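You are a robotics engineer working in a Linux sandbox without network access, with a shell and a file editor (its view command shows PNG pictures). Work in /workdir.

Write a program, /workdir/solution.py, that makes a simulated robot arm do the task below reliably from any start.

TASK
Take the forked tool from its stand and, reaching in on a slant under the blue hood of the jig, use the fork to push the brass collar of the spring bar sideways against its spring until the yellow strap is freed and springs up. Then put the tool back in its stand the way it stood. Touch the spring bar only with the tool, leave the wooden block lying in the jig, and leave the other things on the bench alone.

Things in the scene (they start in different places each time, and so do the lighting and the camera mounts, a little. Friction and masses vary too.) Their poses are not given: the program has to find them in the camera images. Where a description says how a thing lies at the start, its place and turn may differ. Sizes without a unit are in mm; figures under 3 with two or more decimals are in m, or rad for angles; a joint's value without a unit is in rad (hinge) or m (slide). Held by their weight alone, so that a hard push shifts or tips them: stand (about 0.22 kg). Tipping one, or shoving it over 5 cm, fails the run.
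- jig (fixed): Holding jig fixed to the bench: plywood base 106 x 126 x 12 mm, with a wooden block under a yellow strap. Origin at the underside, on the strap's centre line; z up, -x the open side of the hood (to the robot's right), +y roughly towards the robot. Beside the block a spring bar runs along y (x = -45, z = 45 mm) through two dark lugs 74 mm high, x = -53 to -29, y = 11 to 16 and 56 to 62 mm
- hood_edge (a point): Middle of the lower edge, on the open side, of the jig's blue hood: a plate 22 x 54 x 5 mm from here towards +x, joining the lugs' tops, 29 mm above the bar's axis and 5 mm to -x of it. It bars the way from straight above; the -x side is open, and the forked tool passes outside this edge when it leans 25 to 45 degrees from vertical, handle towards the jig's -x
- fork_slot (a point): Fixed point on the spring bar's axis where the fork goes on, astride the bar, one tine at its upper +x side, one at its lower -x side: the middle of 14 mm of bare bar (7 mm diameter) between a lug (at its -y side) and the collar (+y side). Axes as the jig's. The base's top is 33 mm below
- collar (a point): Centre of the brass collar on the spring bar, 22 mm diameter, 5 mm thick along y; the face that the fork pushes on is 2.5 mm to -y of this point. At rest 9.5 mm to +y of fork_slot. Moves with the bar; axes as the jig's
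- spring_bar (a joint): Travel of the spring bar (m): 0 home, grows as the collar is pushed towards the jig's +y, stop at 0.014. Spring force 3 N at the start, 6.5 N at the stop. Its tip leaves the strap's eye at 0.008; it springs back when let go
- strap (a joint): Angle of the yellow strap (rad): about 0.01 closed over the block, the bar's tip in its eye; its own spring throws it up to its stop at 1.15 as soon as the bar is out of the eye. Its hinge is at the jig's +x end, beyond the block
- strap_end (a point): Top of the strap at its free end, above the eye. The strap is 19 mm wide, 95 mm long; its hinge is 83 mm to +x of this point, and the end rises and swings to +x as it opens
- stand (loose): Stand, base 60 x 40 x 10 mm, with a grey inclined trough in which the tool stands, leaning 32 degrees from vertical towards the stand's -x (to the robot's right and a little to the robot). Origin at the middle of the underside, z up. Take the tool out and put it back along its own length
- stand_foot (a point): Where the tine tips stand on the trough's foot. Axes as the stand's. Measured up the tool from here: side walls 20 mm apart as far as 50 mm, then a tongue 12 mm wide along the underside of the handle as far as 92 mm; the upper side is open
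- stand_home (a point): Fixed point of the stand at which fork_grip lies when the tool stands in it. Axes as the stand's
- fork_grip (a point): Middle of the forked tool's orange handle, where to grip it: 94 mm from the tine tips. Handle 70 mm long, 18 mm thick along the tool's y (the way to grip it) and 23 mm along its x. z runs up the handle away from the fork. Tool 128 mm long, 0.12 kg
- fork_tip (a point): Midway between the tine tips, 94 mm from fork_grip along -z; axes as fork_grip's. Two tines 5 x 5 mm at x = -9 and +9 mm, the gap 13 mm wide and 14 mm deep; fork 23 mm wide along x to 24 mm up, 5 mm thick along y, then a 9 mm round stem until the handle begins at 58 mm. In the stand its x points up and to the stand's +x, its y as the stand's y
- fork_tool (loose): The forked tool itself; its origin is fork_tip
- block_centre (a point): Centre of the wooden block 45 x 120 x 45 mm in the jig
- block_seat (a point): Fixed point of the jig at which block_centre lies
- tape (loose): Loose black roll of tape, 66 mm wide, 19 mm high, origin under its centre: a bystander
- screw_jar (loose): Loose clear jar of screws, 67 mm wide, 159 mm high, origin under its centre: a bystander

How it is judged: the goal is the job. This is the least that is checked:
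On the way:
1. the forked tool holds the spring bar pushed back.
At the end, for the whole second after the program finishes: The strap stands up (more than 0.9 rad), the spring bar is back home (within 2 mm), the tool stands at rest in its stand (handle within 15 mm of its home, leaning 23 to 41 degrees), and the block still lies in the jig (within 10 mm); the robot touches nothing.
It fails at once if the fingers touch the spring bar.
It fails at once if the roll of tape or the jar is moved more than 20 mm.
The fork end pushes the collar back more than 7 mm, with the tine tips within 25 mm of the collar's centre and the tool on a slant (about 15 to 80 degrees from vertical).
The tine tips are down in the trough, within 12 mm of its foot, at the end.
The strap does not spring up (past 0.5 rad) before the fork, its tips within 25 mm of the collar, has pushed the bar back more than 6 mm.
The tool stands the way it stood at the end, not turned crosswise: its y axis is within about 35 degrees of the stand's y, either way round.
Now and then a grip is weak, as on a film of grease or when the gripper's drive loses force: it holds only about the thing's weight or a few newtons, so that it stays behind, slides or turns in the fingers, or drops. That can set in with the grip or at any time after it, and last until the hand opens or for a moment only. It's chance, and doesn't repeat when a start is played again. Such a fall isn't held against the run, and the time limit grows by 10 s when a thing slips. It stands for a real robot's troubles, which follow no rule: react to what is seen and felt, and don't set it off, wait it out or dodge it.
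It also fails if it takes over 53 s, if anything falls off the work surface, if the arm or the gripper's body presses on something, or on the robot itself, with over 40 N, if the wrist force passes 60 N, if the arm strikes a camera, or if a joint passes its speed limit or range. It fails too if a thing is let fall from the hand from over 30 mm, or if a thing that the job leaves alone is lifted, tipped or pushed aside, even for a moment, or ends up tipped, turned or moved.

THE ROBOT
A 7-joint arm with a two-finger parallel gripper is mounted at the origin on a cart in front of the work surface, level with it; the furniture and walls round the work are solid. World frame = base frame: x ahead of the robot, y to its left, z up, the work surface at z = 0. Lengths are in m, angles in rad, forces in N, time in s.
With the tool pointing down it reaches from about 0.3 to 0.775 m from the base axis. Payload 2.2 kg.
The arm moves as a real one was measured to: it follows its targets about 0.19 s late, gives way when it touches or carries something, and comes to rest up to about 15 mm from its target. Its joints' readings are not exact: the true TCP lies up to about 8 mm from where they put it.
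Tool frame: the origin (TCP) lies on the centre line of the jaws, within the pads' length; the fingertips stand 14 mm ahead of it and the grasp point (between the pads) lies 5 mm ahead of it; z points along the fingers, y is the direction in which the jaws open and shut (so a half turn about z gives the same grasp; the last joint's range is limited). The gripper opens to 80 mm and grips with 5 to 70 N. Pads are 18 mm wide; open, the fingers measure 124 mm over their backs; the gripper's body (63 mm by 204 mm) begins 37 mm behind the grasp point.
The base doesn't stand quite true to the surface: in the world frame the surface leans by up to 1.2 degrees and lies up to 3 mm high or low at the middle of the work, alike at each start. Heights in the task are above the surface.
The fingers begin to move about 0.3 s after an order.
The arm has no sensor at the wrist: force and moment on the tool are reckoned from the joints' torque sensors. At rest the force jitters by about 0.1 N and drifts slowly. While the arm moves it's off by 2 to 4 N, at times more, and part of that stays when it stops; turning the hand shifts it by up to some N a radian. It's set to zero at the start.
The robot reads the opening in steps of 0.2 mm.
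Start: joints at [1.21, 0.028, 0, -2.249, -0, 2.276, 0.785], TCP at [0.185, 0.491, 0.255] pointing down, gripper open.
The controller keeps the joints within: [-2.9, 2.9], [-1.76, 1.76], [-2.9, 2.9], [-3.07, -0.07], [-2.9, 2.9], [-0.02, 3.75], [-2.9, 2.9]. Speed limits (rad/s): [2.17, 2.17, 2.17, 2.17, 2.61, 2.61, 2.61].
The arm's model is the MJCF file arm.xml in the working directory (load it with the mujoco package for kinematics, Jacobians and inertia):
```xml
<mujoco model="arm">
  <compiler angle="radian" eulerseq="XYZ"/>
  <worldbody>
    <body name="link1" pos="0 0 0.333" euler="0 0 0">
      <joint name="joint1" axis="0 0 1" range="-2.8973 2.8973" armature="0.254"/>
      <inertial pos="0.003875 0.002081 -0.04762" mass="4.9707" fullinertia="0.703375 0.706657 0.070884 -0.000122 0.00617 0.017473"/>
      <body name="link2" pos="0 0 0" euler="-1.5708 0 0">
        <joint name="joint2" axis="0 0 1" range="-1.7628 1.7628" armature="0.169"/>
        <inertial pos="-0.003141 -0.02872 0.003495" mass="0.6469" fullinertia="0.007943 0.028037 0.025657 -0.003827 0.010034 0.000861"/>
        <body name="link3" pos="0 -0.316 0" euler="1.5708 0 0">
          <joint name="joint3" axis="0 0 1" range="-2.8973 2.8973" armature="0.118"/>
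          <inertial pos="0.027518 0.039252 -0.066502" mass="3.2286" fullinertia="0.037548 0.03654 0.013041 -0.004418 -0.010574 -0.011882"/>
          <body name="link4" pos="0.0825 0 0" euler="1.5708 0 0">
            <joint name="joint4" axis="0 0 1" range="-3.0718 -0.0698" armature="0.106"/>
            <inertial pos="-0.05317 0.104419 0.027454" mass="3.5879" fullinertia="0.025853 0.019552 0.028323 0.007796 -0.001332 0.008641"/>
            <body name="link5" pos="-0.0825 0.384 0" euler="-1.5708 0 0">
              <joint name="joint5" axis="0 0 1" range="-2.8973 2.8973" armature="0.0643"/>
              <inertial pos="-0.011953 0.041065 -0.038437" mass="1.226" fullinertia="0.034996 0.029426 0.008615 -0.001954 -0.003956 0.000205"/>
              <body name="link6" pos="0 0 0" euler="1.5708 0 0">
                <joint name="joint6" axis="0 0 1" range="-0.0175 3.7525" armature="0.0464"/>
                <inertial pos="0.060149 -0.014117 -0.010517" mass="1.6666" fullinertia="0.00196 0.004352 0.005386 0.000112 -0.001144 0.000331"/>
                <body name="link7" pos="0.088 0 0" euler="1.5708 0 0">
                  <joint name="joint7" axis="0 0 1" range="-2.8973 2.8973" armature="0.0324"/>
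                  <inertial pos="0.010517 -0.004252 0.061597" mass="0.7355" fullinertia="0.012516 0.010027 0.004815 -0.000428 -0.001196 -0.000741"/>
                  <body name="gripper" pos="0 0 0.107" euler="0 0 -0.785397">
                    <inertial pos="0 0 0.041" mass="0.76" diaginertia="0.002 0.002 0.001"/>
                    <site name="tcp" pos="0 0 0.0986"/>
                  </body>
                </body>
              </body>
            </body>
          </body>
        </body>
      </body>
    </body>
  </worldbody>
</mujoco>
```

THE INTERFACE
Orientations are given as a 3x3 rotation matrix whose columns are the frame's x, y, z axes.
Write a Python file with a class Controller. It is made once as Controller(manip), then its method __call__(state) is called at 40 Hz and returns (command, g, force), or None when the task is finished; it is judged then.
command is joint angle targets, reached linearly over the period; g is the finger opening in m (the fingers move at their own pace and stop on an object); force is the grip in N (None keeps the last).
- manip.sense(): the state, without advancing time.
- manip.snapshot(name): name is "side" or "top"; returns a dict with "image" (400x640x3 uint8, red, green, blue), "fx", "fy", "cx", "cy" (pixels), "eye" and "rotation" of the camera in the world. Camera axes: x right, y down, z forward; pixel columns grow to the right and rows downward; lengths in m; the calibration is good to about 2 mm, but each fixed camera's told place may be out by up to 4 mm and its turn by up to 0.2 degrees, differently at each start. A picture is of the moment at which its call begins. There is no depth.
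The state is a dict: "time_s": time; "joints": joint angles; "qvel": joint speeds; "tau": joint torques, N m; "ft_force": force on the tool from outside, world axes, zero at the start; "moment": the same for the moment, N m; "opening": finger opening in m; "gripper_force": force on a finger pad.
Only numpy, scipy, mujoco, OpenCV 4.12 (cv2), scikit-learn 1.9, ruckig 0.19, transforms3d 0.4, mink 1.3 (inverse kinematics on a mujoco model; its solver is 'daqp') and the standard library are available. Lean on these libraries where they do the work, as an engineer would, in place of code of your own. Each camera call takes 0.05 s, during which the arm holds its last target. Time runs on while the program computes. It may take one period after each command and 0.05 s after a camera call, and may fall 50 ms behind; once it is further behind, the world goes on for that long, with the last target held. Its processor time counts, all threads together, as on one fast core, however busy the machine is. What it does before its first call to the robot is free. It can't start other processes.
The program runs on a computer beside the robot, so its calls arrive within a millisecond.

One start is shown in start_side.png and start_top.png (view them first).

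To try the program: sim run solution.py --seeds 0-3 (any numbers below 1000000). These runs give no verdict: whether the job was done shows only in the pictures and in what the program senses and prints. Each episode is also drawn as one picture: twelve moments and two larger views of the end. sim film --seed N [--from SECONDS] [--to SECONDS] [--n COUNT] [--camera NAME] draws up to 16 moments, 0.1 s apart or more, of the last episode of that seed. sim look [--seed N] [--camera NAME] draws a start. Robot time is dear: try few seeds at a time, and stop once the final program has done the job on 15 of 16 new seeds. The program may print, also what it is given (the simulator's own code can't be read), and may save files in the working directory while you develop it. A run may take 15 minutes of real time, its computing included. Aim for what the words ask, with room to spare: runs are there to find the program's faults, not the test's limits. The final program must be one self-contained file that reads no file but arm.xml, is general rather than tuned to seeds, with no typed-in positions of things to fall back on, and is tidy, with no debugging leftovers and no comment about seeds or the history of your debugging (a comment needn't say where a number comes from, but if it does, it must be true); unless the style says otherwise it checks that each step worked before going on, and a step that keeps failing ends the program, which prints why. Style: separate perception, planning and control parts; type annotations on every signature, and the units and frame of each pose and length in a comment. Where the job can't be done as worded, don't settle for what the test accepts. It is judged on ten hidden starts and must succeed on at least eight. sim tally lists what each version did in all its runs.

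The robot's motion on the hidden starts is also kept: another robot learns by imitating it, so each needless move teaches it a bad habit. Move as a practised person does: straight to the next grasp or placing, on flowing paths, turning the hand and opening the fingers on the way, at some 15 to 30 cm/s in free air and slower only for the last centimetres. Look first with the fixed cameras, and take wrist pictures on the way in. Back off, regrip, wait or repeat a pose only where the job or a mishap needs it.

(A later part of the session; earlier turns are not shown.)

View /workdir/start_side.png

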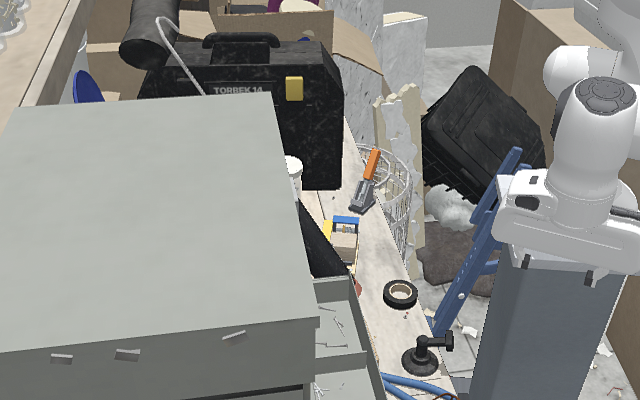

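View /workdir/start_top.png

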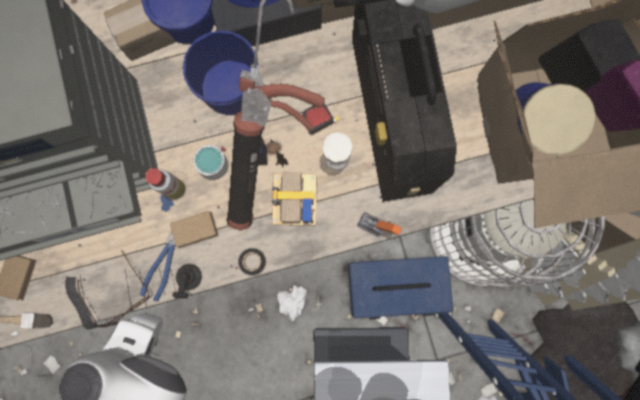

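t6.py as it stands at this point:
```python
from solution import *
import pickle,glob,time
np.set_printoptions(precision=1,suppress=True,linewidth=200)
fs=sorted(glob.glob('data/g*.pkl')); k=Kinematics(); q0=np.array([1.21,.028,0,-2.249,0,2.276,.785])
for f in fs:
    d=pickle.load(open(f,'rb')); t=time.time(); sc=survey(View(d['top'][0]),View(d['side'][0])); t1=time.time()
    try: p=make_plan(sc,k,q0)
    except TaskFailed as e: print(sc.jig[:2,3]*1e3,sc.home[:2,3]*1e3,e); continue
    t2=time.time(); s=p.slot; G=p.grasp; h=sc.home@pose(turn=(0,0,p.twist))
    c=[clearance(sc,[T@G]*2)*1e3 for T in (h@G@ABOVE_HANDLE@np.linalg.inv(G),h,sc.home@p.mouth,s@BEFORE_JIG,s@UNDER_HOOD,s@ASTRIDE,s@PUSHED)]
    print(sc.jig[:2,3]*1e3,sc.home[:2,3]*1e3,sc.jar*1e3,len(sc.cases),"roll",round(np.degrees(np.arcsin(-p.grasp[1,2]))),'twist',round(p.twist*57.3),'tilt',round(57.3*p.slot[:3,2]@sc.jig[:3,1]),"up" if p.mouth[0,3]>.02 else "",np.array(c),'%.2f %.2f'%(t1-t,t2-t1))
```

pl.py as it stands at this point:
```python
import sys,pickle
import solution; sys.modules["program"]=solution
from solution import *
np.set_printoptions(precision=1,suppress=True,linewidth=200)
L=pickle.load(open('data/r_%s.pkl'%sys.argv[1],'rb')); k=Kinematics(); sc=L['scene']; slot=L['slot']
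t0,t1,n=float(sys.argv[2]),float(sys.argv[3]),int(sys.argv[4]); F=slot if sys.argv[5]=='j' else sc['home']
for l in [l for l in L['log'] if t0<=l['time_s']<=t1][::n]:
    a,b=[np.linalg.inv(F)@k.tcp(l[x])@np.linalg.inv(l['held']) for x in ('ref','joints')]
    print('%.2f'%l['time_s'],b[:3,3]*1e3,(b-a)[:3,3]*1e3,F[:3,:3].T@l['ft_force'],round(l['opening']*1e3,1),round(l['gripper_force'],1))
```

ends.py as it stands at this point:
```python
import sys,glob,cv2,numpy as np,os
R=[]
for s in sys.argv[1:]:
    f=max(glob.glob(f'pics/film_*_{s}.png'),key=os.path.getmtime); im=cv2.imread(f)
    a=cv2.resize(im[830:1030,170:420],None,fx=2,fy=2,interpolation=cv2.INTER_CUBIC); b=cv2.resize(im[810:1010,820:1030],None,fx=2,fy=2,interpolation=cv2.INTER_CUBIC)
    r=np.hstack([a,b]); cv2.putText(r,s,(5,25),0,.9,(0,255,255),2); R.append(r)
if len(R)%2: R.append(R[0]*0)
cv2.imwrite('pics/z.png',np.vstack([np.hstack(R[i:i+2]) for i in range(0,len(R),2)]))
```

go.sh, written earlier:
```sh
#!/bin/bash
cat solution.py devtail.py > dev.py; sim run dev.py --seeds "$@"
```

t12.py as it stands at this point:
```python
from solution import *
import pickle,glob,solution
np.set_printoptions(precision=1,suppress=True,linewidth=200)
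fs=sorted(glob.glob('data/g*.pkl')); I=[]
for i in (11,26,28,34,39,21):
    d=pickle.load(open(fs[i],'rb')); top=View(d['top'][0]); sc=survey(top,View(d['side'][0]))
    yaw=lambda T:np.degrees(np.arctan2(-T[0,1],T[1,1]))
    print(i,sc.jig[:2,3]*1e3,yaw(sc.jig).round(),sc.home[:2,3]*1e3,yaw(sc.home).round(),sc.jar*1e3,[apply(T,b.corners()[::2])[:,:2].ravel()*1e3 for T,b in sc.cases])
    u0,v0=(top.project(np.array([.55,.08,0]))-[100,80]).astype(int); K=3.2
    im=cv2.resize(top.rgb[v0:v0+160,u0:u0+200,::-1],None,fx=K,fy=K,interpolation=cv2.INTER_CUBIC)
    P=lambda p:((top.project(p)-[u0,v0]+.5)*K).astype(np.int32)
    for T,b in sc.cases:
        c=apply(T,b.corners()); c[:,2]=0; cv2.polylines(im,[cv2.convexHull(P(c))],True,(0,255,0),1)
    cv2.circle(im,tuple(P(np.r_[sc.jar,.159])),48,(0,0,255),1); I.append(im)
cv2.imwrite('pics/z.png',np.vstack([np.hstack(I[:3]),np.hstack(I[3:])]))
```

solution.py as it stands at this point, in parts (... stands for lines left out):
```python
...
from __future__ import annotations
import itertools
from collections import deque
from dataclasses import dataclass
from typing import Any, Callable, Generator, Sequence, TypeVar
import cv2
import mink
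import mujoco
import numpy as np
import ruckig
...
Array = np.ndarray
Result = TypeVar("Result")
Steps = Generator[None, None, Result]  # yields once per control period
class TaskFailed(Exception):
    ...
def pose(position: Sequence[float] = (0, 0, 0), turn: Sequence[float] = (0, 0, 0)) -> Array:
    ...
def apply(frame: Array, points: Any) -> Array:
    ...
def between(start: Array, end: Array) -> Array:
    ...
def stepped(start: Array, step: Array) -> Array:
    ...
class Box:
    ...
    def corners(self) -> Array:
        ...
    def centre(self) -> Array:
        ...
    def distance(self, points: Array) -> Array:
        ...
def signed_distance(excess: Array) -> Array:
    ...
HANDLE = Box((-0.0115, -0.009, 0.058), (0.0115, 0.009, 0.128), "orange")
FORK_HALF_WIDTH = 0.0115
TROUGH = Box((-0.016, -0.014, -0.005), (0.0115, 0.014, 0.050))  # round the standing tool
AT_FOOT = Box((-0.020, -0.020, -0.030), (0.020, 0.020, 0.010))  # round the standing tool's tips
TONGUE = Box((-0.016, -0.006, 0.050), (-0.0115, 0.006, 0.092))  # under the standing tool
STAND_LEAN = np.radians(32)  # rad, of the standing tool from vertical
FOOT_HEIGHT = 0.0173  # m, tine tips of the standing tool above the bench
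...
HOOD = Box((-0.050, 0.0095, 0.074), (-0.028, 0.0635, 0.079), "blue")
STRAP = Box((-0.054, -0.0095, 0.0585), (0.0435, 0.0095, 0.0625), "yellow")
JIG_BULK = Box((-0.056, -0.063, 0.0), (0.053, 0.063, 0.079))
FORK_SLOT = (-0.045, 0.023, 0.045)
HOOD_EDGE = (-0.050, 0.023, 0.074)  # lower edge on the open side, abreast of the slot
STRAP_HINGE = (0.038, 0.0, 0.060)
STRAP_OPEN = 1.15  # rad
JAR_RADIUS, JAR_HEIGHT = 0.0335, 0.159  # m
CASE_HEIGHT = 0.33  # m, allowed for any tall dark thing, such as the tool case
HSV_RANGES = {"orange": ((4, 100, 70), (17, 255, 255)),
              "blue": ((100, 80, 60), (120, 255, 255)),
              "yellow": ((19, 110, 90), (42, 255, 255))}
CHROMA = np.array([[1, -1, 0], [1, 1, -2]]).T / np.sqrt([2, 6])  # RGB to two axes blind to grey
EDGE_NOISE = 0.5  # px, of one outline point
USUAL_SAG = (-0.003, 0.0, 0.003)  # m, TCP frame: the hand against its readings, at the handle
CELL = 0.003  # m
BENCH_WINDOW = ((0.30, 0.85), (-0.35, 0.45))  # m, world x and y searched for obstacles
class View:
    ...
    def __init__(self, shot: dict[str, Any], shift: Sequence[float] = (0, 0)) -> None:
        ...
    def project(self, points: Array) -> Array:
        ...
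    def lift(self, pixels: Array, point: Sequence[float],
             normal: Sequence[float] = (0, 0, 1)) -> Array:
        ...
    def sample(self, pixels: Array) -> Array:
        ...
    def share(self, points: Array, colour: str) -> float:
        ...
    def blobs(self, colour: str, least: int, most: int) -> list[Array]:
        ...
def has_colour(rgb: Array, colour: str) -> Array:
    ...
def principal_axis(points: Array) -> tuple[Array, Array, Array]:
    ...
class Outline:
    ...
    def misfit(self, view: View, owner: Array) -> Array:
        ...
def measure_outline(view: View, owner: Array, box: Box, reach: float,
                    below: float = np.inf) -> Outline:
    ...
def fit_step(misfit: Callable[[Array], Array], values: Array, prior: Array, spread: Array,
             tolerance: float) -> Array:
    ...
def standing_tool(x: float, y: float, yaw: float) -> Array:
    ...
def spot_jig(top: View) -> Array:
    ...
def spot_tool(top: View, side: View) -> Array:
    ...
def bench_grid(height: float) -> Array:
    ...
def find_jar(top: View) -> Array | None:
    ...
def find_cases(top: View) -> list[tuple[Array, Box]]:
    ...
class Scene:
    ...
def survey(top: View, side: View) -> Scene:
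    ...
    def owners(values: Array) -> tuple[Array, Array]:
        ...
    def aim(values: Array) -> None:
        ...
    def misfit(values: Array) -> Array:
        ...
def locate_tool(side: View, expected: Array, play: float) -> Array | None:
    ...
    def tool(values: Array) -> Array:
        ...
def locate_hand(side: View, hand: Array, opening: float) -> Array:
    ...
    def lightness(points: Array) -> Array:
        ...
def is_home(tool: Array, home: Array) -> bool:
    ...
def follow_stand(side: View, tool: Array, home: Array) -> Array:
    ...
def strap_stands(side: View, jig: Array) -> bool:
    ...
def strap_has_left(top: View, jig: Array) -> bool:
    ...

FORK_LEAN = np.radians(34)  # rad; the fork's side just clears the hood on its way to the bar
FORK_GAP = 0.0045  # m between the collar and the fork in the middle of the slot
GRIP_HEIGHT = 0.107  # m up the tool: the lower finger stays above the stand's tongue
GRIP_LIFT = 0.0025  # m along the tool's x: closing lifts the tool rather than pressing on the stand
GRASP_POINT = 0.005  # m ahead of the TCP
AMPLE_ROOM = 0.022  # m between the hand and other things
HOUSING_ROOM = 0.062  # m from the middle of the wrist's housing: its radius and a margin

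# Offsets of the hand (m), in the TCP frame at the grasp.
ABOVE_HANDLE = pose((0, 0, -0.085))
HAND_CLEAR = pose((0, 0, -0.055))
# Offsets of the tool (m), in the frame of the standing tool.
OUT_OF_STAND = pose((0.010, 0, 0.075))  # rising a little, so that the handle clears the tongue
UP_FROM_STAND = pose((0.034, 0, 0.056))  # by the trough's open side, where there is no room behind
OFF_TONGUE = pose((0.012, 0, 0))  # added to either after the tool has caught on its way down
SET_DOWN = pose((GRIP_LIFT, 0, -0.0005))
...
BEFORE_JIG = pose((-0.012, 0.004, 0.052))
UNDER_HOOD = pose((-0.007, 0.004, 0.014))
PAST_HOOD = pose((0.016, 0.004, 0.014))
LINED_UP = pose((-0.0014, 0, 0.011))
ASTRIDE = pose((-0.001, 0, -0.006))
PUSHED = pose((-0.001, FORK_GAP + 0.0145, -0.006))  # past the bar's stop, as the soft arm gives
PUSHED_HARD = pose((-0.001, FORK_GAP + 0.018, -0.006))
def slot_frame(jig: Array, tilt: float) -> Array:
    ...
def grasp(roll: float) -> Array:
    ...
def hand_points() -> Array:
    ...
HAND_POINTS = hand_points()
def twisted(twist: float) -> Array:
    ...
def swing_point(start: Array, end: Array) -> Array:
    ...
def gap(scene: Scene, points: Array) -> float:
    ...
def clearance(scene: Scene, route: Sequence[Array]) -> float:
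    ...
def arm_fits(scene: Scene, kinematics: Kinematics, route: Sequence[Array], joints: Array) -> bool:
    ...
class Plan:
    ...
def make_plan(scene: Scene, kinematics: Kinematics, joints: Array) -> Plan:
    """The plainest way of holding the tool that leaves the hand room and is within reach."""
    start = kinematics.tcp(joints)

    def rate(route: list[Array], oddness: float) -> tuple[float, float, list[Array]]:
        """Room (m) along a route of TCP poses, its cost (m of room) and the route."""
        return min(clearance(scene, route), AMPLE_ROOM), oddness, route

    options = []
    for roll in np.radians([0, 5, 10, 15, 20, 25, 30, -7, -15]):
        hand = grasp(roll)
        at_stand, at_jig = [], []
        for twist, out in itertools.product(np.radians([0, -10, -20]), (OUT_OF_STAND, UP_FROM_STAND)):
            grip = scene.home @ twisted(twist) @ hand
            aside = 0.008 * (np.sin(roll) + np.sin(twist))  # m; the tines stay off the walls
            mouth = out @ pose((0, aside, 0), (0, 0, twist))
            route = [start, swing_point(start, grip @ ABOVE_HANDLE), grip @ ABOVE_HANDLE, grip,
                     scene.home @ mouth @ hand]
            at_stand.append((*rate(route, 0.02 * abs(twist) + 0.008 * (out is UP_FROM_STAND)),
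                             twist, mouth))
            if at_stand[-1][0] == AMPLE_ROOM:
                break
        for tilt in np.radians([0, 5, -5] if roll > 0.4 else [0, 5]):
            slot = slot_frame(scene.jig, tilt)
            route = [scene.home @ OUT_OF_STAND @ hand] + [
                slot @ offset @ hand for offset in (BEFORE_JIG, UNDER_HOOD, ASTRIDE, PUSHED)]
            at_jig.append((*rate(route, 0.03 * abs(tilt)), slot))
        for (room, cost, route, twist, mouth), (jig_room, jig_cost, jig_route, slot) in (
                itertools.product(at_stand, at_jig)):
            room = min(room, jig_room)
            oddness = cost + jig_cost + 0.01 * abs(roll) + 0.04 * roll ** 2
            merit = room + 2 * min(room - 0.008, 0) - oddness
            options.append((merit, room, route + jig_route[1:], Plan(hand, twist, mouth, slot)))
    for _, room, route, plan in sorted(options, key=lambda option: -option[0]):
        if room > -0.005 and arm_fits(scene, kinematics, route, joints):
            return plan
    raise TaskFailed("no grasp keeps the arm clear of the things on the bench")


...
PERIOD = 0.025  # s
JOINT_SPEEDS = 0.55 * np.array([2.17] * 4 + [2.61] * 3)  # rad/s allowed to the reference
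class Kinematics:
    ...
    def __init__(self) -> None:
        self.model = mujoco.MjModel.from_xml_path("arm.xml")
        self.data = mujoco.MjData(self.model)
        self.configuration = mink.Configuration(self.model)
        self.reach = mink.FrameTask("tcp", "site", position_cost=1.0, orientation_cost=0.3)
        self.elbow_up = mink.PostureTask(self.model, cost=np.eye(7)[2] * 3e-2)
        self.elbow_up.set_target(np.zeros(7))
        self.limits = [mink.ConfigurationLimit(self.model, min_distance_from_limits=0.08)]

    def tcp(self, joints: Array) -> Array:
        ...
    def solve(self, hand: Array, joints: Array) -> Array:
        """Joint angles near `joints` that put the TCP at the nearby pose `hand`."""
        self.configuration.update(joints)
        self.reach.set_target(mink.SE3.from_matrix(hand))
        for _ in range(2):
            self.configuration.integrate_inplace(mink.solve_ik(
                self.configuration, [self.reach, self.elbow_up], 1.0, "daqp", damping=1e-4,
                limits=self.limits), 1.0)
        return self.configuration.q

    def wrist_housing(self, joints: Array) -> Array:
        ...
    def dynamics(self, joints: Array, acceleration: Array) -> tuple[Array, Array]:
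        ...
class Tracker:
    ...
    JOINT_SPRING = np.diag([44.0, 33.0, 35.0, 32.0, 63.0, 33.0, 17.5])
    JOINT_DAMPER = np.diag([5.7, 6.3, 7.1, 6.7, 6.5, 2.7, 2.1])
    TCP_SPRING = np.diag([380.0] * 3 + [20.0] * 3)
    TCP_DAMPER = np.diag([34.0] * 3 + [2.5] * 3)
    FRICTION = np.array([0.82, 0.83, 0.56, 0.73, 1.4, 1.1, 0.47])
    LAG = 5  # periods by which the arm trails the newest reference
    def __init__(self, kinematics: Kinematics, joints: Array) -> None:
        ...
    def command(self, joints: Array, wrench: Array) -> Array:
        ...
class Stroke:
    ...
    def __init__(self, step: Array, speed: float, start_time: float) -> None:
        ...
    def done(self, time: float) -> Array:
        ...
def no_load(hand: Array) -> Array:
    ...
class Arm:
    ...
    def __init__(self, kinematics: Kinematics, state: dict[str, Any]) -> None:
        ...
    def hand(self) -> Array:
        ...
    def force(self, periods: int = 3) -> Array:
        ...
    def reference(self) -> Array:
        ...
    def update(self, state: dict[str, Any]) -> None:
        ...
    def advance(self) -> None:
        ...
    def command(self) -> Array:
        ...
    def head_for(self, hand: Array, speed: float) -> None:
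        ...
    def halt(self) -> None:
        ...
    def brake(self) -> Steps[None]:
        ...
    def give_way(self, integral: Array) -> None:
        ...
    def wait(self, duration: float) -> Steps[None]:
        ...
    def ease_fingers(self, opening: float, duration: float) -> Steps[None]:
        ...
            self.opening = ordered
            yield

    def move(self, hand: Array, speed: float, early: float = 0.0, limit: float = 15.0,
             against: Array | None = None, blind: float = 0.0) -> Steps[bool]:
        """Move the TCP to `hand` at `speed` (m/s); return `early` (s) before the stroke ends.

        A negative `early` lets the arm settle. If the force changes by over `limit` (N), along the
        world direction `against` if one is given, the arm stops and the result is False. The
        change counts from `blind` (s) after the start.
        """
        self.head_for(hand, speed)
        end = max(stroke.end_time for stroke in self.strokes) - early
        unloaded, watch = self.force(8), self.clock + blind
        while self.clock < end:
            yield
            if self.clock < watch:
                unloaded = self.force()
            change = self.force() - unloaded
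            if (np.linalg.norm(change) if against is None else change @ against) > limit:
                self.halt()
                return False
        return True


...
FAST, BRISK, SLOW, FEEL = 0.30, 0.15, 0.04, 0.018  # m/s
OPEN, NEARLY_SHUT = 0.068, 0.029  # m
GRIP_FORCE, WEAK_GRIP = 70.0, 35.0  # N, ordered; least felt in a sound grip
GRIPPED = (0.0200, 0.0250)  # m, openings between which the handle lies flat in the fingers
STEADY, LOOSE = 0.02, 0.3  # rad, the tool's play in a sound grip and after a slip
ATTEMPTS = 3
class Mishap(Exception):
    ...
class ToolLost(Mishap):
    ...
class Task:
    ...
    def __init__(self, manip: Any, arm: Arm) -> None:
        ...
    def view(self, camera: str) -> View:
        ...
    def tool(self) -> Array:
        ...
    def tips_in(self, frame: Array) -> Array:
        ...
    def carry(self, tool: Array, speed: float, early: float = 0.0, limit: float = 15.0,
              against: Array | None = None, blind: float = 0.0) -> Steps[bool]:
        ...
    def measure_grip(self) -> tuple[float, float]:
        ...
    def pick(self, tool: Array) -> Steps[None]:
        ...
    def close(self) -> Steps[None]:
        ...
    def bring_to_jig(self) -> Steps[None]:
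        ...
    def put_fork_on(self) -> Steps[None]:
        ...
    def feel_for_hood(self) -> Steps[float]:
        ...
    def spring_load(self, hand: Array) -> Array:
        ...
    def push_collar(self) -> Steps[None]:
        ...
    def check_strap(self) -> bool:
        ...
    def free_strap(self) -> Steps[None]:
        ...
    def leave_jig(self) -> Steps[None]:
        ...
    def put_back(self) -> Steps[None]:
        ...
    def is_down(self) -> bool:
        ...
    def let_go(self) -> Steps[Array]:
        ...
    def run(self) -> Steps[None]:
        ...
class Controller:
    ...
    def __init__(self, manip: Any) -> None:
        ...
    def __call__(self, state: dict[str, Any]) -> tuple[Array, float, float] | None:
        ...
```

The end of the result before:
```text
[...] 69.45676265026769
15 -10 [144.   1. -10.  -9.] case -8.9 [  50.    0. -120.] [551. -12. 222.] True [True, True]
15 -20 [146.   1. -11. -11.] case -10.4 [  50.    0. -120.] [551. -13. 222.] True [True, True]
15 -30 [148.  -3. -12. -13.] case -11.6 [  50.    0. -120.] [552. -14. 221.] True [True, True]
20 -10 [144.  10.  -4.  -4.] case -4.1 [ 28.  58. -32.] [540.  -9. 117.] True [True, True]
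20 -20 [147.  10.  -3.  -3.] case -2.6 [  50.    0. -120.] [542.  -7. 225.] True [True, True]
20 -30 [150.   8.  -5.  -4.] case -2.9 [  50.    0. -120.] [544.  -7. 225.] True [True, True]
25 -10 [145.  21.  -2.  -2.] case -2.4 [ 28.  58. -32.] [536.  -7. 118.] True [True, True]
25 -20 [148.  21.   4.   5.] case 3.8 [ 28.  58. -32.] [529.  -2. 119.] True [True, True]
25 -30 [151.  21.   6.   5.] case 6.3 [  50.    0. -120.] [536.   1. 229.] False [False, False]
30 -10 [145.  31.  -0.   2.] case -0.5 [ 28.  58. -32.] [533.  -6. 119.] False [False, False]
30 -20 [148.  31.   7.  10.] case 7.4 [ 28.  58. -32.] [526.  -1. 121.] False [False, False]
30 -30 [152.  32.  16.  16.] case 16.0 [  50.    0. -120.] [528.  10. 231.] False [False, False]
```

```bash
cd /workdir && cat > t12.py <<'E'
from solution import *
import pickle,glob,sys
np.set_printoptions(precision=0,suppress=True,linewidth=200)
fs=sorted(glob.glob('data/g*.pkl')); k=Kinematics(); q0=np.array([1.21,.028,0,-2.249,0,2.276,.785])
for i in (26,11,34):
  d=pickle.load(open(fs[i],'rb')); sc=survey(View(d['top'][0]),View(d['side'][0])); st=k.tcp(q0)
  for r,tw in ((25,-20),(30,-20)):
    G=grasp(np.radians(r))
    for sw in (-.8,-.4,0,.4,.8):
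        k.elbow_up.set_target(np.eye(7)[2]*sw)
        t=np.radians(tw); g=sc.home@twisted(t)@G; m=lambda o:sc.home@o@pose((0,.008*(np.sin(np.radians(r))+np.sin(t)),0),(0,0,t))@G
        R=[st,swing_point(st,g@ABOVE_HANDLE),g@ABOVE_HANDLE,g,m(UP_FROM_STAND)]+[slot_frame(sc.jig,0)@o@G for o in (BEFORE_JIG,ASTRIDE)]
        q=q0; Q=[]; H=[]
        for a,b in zip(R,R[1:]):
            for s in np.linspace(0,1,15): q=k.solve(stepped(a,s*between(a,b)),q)
            Q.append(np.degrees(q)); H.append(gap(sc,k.wrist_housing(q)[None])*1e3)
        Q=np.array(Q); print(i,r,tw,sw,arm_fits(sc,k,R,q0),'q5',Q[:,4],'q6',Q[:,5],'q7',Q[2,6].round(),'house',min(H).round())
E
python t12.py
```

```text
26 25 -20 -0.8 True q5 [  4.  96. 112.  93. 117. 129.] q6 [164. 176. 164. 171. 166. 157.] q7 19.0 house 135.0
26 25 -20 -0.4 False q5 [  5.  96. 115.  89. 116. 131.] q6 [164. 180. 174. 178. 163. 159.] q7 7.0 house 117.0
26 25 -20 0 False q5 [  6.  95. 127.  85. 115. 132.] q6 [164. 183. 182. 183. 161. 161.] q7 -11.0 house 84.0
26 25 -20 0.4 False q5 [  7.  95. 155. 149. 114. 133.] q6 [164. 186. 187. 194. 159. 162.] q7 -47.0 house 20.0
26 25 -20 0.8 False q5 [  8.  75.  55. 102. 114. 135.] q6 [164. 191. 204. 197. 156. 165.] q7 48.0 house 124.0
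26 30 -20 -0.8 False q5 [ -7. -26. -46. -54. -55. -41.] q6 [166. 196. 207. 196. 210. 210.] q7 161.0 house 181.0
26 30 -20 -0.4 False q5 [ -5. -59. -19. -16. -55. -36.] q6 [166. 191. 202. 194. 210. 210.] q7 131.0 house 171.0
26 30 -20 0 False q5 [ -4. -61.   9.  19. -54. -28.] q6 [166. 188. 202. 194. 210. 210.] q7 103.0 house 165.0
26 30 -20 0.4 False q5 [ -2. -63.  34.  53. -46. -18.] q6 [166. 185. 204. 196. 210. 210.] q7 75.0 house 187.0
26 30 -20 0.8 False q5 [ -0. -64.  54.  75. -33. -12.] q6 [166. 183. 210. 202. 210. 210.] q7 51.0 house 183.0
11 25 -20 -0.8 True q5 [ 12.  90. 108.  90. 146. 149.] q6 [162. 170. 158. 166. 172. 163.] q7 12.0 house 125.0
11 25 -20 -0.4 True q5 [ 13.  87. 107.  85. 141. 151.] q6 [162. 174. 168. 172. 170. 164.] q7 6.0 house 116.0
11 25 -20 0 True q5 [ 13.  85. 108.  81. 138. 153.] q6 [162. 176. 176. 176. 168. 165.] q7 -1.0 house 106.0
11 25 -20 0.4 False q5 [ 13.  83. 116.  74. 135. 156.] q6 [162. 178. 184. 181. 166. 166.] q7 -15.0 house 81.0
11 25 -20 0.8 False q5 [ 14.  79. 129. 143. 161. 160.] q6 [161. 181. 189. 197. 176. 167.] q7 -33.0 house 46.0
11 30 -20 -0.8 False q5 [  3. 106. 117. 100. 161. 161.] q6 [165. 175. 163. 171. 170. 162.] q7 6.0 house 131.0
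11 30 -20 -0.4 False q5 [  5. 108. 122.  99. 159. 161.] q6 [165. 179. 173. 177. 169. 162.] q7 -8.0 house 109.0
11 30 -20 0 False q5 [  6. 111. 135. 100. 155. 161.] q6 [165. 182. 180. 182. 168. 163.] q7 -28.0 house 70.0
11 30 -20 0.4 False q5 [  7. 118. 161. 153. 151. 161.] q6 [165. 185. 184. 191. 166. 163.] q7 -62.0 house 13.0
11 30 -20 0.8 False q5 [  9. 123. 161. 103. 147. 161.] q6 [165. 188. 185. 192. 164. 164.] q7 -64.0 house 13.0
34 25 -20 -0.8 False q5 [ -5. -35. -44. -50. -86. -67.] q6 [165. 193. 203. 193. 210. 210.] q7 161.0 house 188.0
34 25 -20 -0.4 False q5 [ -2.  -6. -26. -37. -86. -64.] q6 [165. 192. 200. 191. 210. 210.] q7 142.0 house 176.0
34 25 -20 0 False q5 [  0.  15.   6.  17. -85. -61.] q6 [165. 192. 199. 191. 210. 210.] q7 110.0 house 172.0
34 25 -20 0.4 False q5 [  2.  39.  36.  72.  99. 115.] q6 [165. 193. 201. 192. 154. 158.] q7 80.0 house 119.0
34 25 -20 0.8 False q5 [  5.  64.  60.  92. -86. -42.] q6 [165. 195. 208. 200. 204. 205.] q7 50.0 house 166.0
34 30 -20 -0.8 False q5 [-17. -13. -34. -22. -73. -53.] q6 [166. 195. 203. 193. 210. 210.] q7 158.0 house 179.0
34 30 -20 -0.4 False q5 [-14. -51.  -0.  24. -71. -48.] q6 [166. 187. 201. 193. 210. 210.] q7 123.0 house 159.0
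34 30 -20 0 False q5 [-11. -54.  27.  59. -68. -42.] q6 [166. 183. 202. 195. 210. 210.] q7 95.0 house 169.0
34 30 -20 0.4 False q5 [ -8. -54.  48.  77. -65. -34.] q6 [167. 181. 206. 199. 210. 210.] q7 71.0 house 192.0
34 30 -20 0.8 False q5 [ -5. -54.  57.  80. -60. -22.] q6 [167. 180. 210. 207. 209. 210.] q7 58.0 house 194.0
```

```bash
cd /workdir && cp solution.py v23.py && python - <<'E'
s=open('solution.py').read()
def rep(a,b):
    global s
    assert s.count(a)==1,(s.count(a),a)
    s=s.replace(a,b)
rep('''        self.elbow_up = mink.PostureTask(self.model, cost=np.eye(7)[2] * 3e-2)
        self.elbow_up.set_target(np.zeros(7))
''','''        self.elbow = mink.PostureTask(self.model, cost=np.eye(7)[2] * 3e-2)
        self.swivel = 0.0  # rad, joint 3 over the work; 0 keeps the elbow straight up
''')
rep('''        self.reach.set_target(mink.SE3.from_matrix(hand))
''','''        self.reach.set_target(mink.SE3.from_matrix(hand))
        bearing = np.arctan2(hand[1, 3], hand[0, 3])  # rad; the elbow swings as the arm turns ahead
        self.elbow.set_target(np.eye(7)[2] * np.interp(bearing, (0.45, 1.2), (self.swivel, 0.0)))
''')
rep("[self.reach, self.elbow_up]","[self.reach, self.elbow]")
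rep('''        if room > -0.005 and arm_fits(scene, kinematics, route, joints):
            return plan
''','''        for swivel in SWIVELS:
            kinematics.swivel = swivel
            if room > -0.005 and arm_fits(scene, kinematics, route, joints):
                return plan
''')
rep('''    """The plainest way of holding the tool that leaves the hand room and is within reach."""
''','''    """The plainest way of holding the tool that leaves the hand room and is within reach.

    `kinematics` is left with the elbow's swivel that goes with it.
    """
''')
rep("HOUSING_ROOM = ","SWIVELS = (0.0, -0.8)  # rad; a swung elbow keeps the wrist bent when the hand lies low\nHOUSING_ROOM = ")
rep('''            change = self.force() - unloaded
            if (np.linalg.norm(change) if against is None else change @ against) > limit:
''','''            force = self.force()
            if against is None:
                growth = min(np.linalg.norm(force - unloaded), np.linalg.norm(force))
            else:
                growth = (force - unloaded) @ against
            if growth > limit:
''')
rep('''If the force changes by over `limit` (N), along the
        world direction `against` if one is given, the arm stops and the result is False. The
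        change counts from''','''If the force grows by over `limit` (N), along the
        world direction `against` if one is given, the arm stops and the result is False. The
        growth counts from''')
open('solution.py','w').write(s)
E
sed -i 's/,"up" if/,"sw",k.swivel,"up" if/' t6.py; python t6.py > b.txt; grep -c roll b.txt; grep -E "roll (10|15|20|25|30)|no grasp|sw -" b.txt; ./go.sh 27,35 | grep -v drawn;  python pl.py 492_188 3.6 6 6 h
```

```text
40
[565.3 202.7] [529.4 100. ] [657.  82.] 1 roll 10 twist 0 tilt 0 sw 0.0  [50.3 33.5 36.8 31.3 35.6 35.6 39.2] 0.24 0.19
[597.5 188.3] [480.4  70.5] [570.  79.] 1 roll 15 twist 0 tilt 5 sw 0.0  [91.8 52.4 69.8 58.  24.6 14.7 17.3] 0.17 0.12
[483.7 216.5] [583.4 115.1] [651. 196.] 1 roll 30 twist -20 tilt -5 sw -0.8 up [ 34.3  10.9  11.5 127.3 105.5  89.6  92.3] 0.21 0.30
[521.6 163. ] [511.1  30.6] [636. 103.] 1 roll 10 twist 0 tilt 0 sw 0.0  [46.3 22.3 30.6 76.8 57.  39.3 54.3] 0.17 0.19
[527.5 226.1] [544.4 106.6] [651. 109.] 1 roll 15 twist 0 tilt 0 sw 0.0  [45.6 21.5 25.7 57.5 61.6 44.4 55.8] 0.19 0.22
[492.5 189. ] [596.   98.7] [633. 181.] 1 roll 25 twist -20 tilt 0 sw -0.8 up [ 28.7   9.3  10.6 105.1 104.   89.6  90.6] 0.15 0.23
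[494.2 191.3] [580.7 121. ] [639. 187.] 1 roll 25 twist -20 tilt -5 sw 0.0 up [ 33.1  15.5  16.6 134.4 106.   92.7  93.8] 0.19 0.36
[546.7  95.7] [479.8 -40.9] [639. 205.] 1 roll 10 twist 0 tilt 5 sw 0.0  [84.9 44.4 66.2 63.6 39.7 22.6 37.6] 0.18 0.11
[491.1 179.4] [593.1 100. ] [633. 190.] 1 roll 20 twist -10 tilt 0 sw -0.8  [32.4 11.4  8.5 74.8 75.3 73.2 91.8] 0.19 0.50
[573.9 201.1] [479.5 -34.9] no grasp keeps the arm clear of the things on the bench
seed 27: ran (17.95 s, 0.15 s of it while the program computed)
  peaks (forces smoothed over 0.04 s; joint_speed as a share of its limit): {'wrist_N': 6.3, 'joint_speed': 0.65}
  printed:
    0.00 492_188 home [596.   98.6  17.5]
    0.00 roll 25 twist -20 tilt 0
    3.42 hand [-10.2   0.   -0.4]
    6.70 look 3 [-0.  -2.8  0.8  1.2 -0.  -0. ]
    8.25 contact [-2.8 -3.  -4.4]
    8.40 hood x err -0.6
    8.40 look 4 [0.  0.3 0.1 0.1 0.  0. ]
    11.55 look 6 [ 0.  -0.   0.   0.2  0.   0. ]
    13.80 wide 7 [ 0.  11.4 -1.1  3.1 -0.   0. ]
    13.80 look 7 [ 0.   8.3 -1.   0.8 -0.   0. ]
    16.50 wide 8 [-0.  -6.8 -0.2 -2.  -0.  -0. ]
    16.50 end held [-0.  15.2 -3.8  2.4  0.   0. ]
    strap True False
seed 35: ran (17.66 s, 0.23 s of it while the program computed)
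  peaks (forces smoothed over 0.04 s; joint_speed as a share of its limit): {'wrist_N': 6.3, 'joint_speed': 0.71}
  printed:
    0.00 491_179 home [593.1 100.   17.7]
    0.00 roll 20 twist -10 tilt 0
    3.51 hand [-9.1  0.   0.3]
    6.63 wide 3 [-0.  -4.7 -0.4 -0.6  0.  -0. ]
    6.63 look 3 [ 0.  -4.2 -0.4 -0.3  0.  -0. ]
    8.11 contact [-3.5 -2.9 -6.5]
    8.26 hood x err -3.0
    8.26 look 4 [ 0.  -0.2 -0.2 -0.2 -0.  -0. ]
    11.41 look 6 [ 0.   0.7 -0.   0.7  0.  -0. ]
    13.41 wide 7 [-0.   7.1 -0.1  2.3  0.  -0. ]
    13.41 look 7 [-0.   5.2 -0.   0.8  0.  -0. ]
    16.21 end held [-0.  10.  -4.1  1.   0.  -0. ]
    strap True False
2 run
3.60 [ 8.7 14.7 30.6] [-0.4  1.6  1.3] [-1.9  4.   1.8] 68.0 0.0
3.75 [10.8 13.8  9.1] [1.7 2.2 0.4] [-0.7  3.7  0.6] 68.0 0.0
3.90 [4.4 3.2 0.4] [-1.8  0.2 -0.8] [-1.5  4.6  0.9] 68.0 0.0
4.05 [ 3.8  0.  -1.2] [-1.6 -0.5 -1.4] [-1.2  4.2  0.6] 61.8 0.0
4.20 [ 4.5 -0.2 -0.7] [-0.9 -0.7 -1. ] [-1.6  4.2  0.4] 47.3 0.0
4.35 [ 4.7 -0.3 -0.6] [-0.7 -0.8 -0.8] [-1.9  4.1  0.9] 32.5 0.2
4.50 [ 4.6 -0.5 -0.5] [-0.8 -1.  -0.7] [-1.8  4.3  0.7] 27.3 0.3
4.65 [ 4.6 -0.5 -0.4] [-0.8 -1.  -0.7] [-1.5  4.6  0.5] 24.2 0.3
4.80 [ 4.5 -0.4 -0.5] [-0.9 -1.  -0.7] [-1.9  4.2 -0.8] 22.6 68.9
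4.95 [ 4.6 -0.4 -0.4] [-0.8 -1.  -0.7] [-2.2  4.3 -1. ] 22.6 68.9
5.10 [5.9 0.2 1.6] [-0.6 -0.5 -0.8] [-3.7  3.  -2.1] 22.6 69.0
5.25 [10.   1.7 11. ] [-1.6  0.1 -1.3] [-3.   3.2 -2.4] 22.6 68.9
5.40 [19.6  1.9 28. ] [-0.5 -1.1 -1.2] [-3.5  2.6 -2. ] 22.6 68.9
5.55 [28.7  3.5 45. ] [ 0.2 -0.9 -0.6] [-2.2  2.7 -0.9] 22.6 68.9
5.70 [33.1  6.4 54.3] [ 0.2  0.9 -0.5] [-2.5  2.8 -1.4] 22.6 68.9
5.85 [29.9 13.8 58.4] [-1.1  0.8  0.3] [-0.7  1.5 -2.8] 22.6 68.9
6.00 [20.2 30.8 63.2] [-3.8 -1.5  0.6] [-2.3  2.1 -2.3] 22.6 68.9
```

```bash
cd /workdir && awk 'length>105{print FNR": "length}' solution.py; sim run solution.py --seeds 300-305 | grep -v drawn; python ends.py 300 301 302 303 304 305
```

View /workdir/pics/z.png

```text
seed 300: ran (17.92 s, 0.1 s of it while the program computed)
  peaks (forces smoothed over 0.04 s; joint_speed as a share of its limit): {'wrist_N': 2.47, 'joint_speed': 0.38}
  printed:
    Mishap: the grip went weak.
    Mishap: the grip went weak.
    Mishap: the grip went weak.
    Stopped: the job was not done after 3 attempts.
seed 301: ran (17.34 s, 0.09 s of it while the program computed)
  peaks (forces smoothed over 0.04 s; joint_speed as a share of its limit): {'wrist_N': 7.07, 'joint_speed': 0.4}
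seed 302: ran (16.58 s, 0.23 s of it while the program computed)
  peaks (forces smoothed over 0.04 s; joint_speed as a share of its limit): {'wrist_N': 5.81, 'joint_speed': 0.33}
seed 303: ran (17.33 s, 0.11 s of it while the program computed)
  peaks (forces smoothed over 0.04 s; joint_speed as a share of its limit): {'wrist_N': 5.99, 'joint_speed': 0.39}
seed 304: ran (17.49 s, 0.09 s of it while the program computed)
  peaks (forces smoothed over 0.04 s; joint_speed as a share of its limit): {'wrist_N': 5.89, 'joint_speed': 0.42}
seed 305: ran (16.7 s, 0.12 s of it while the program computed)
  peaks (forces smoothed over 0.04 s; joint_speed as a share of its limit): {'wrist_N': 5.63, 'joint_speed': 0.39}
6 run
```

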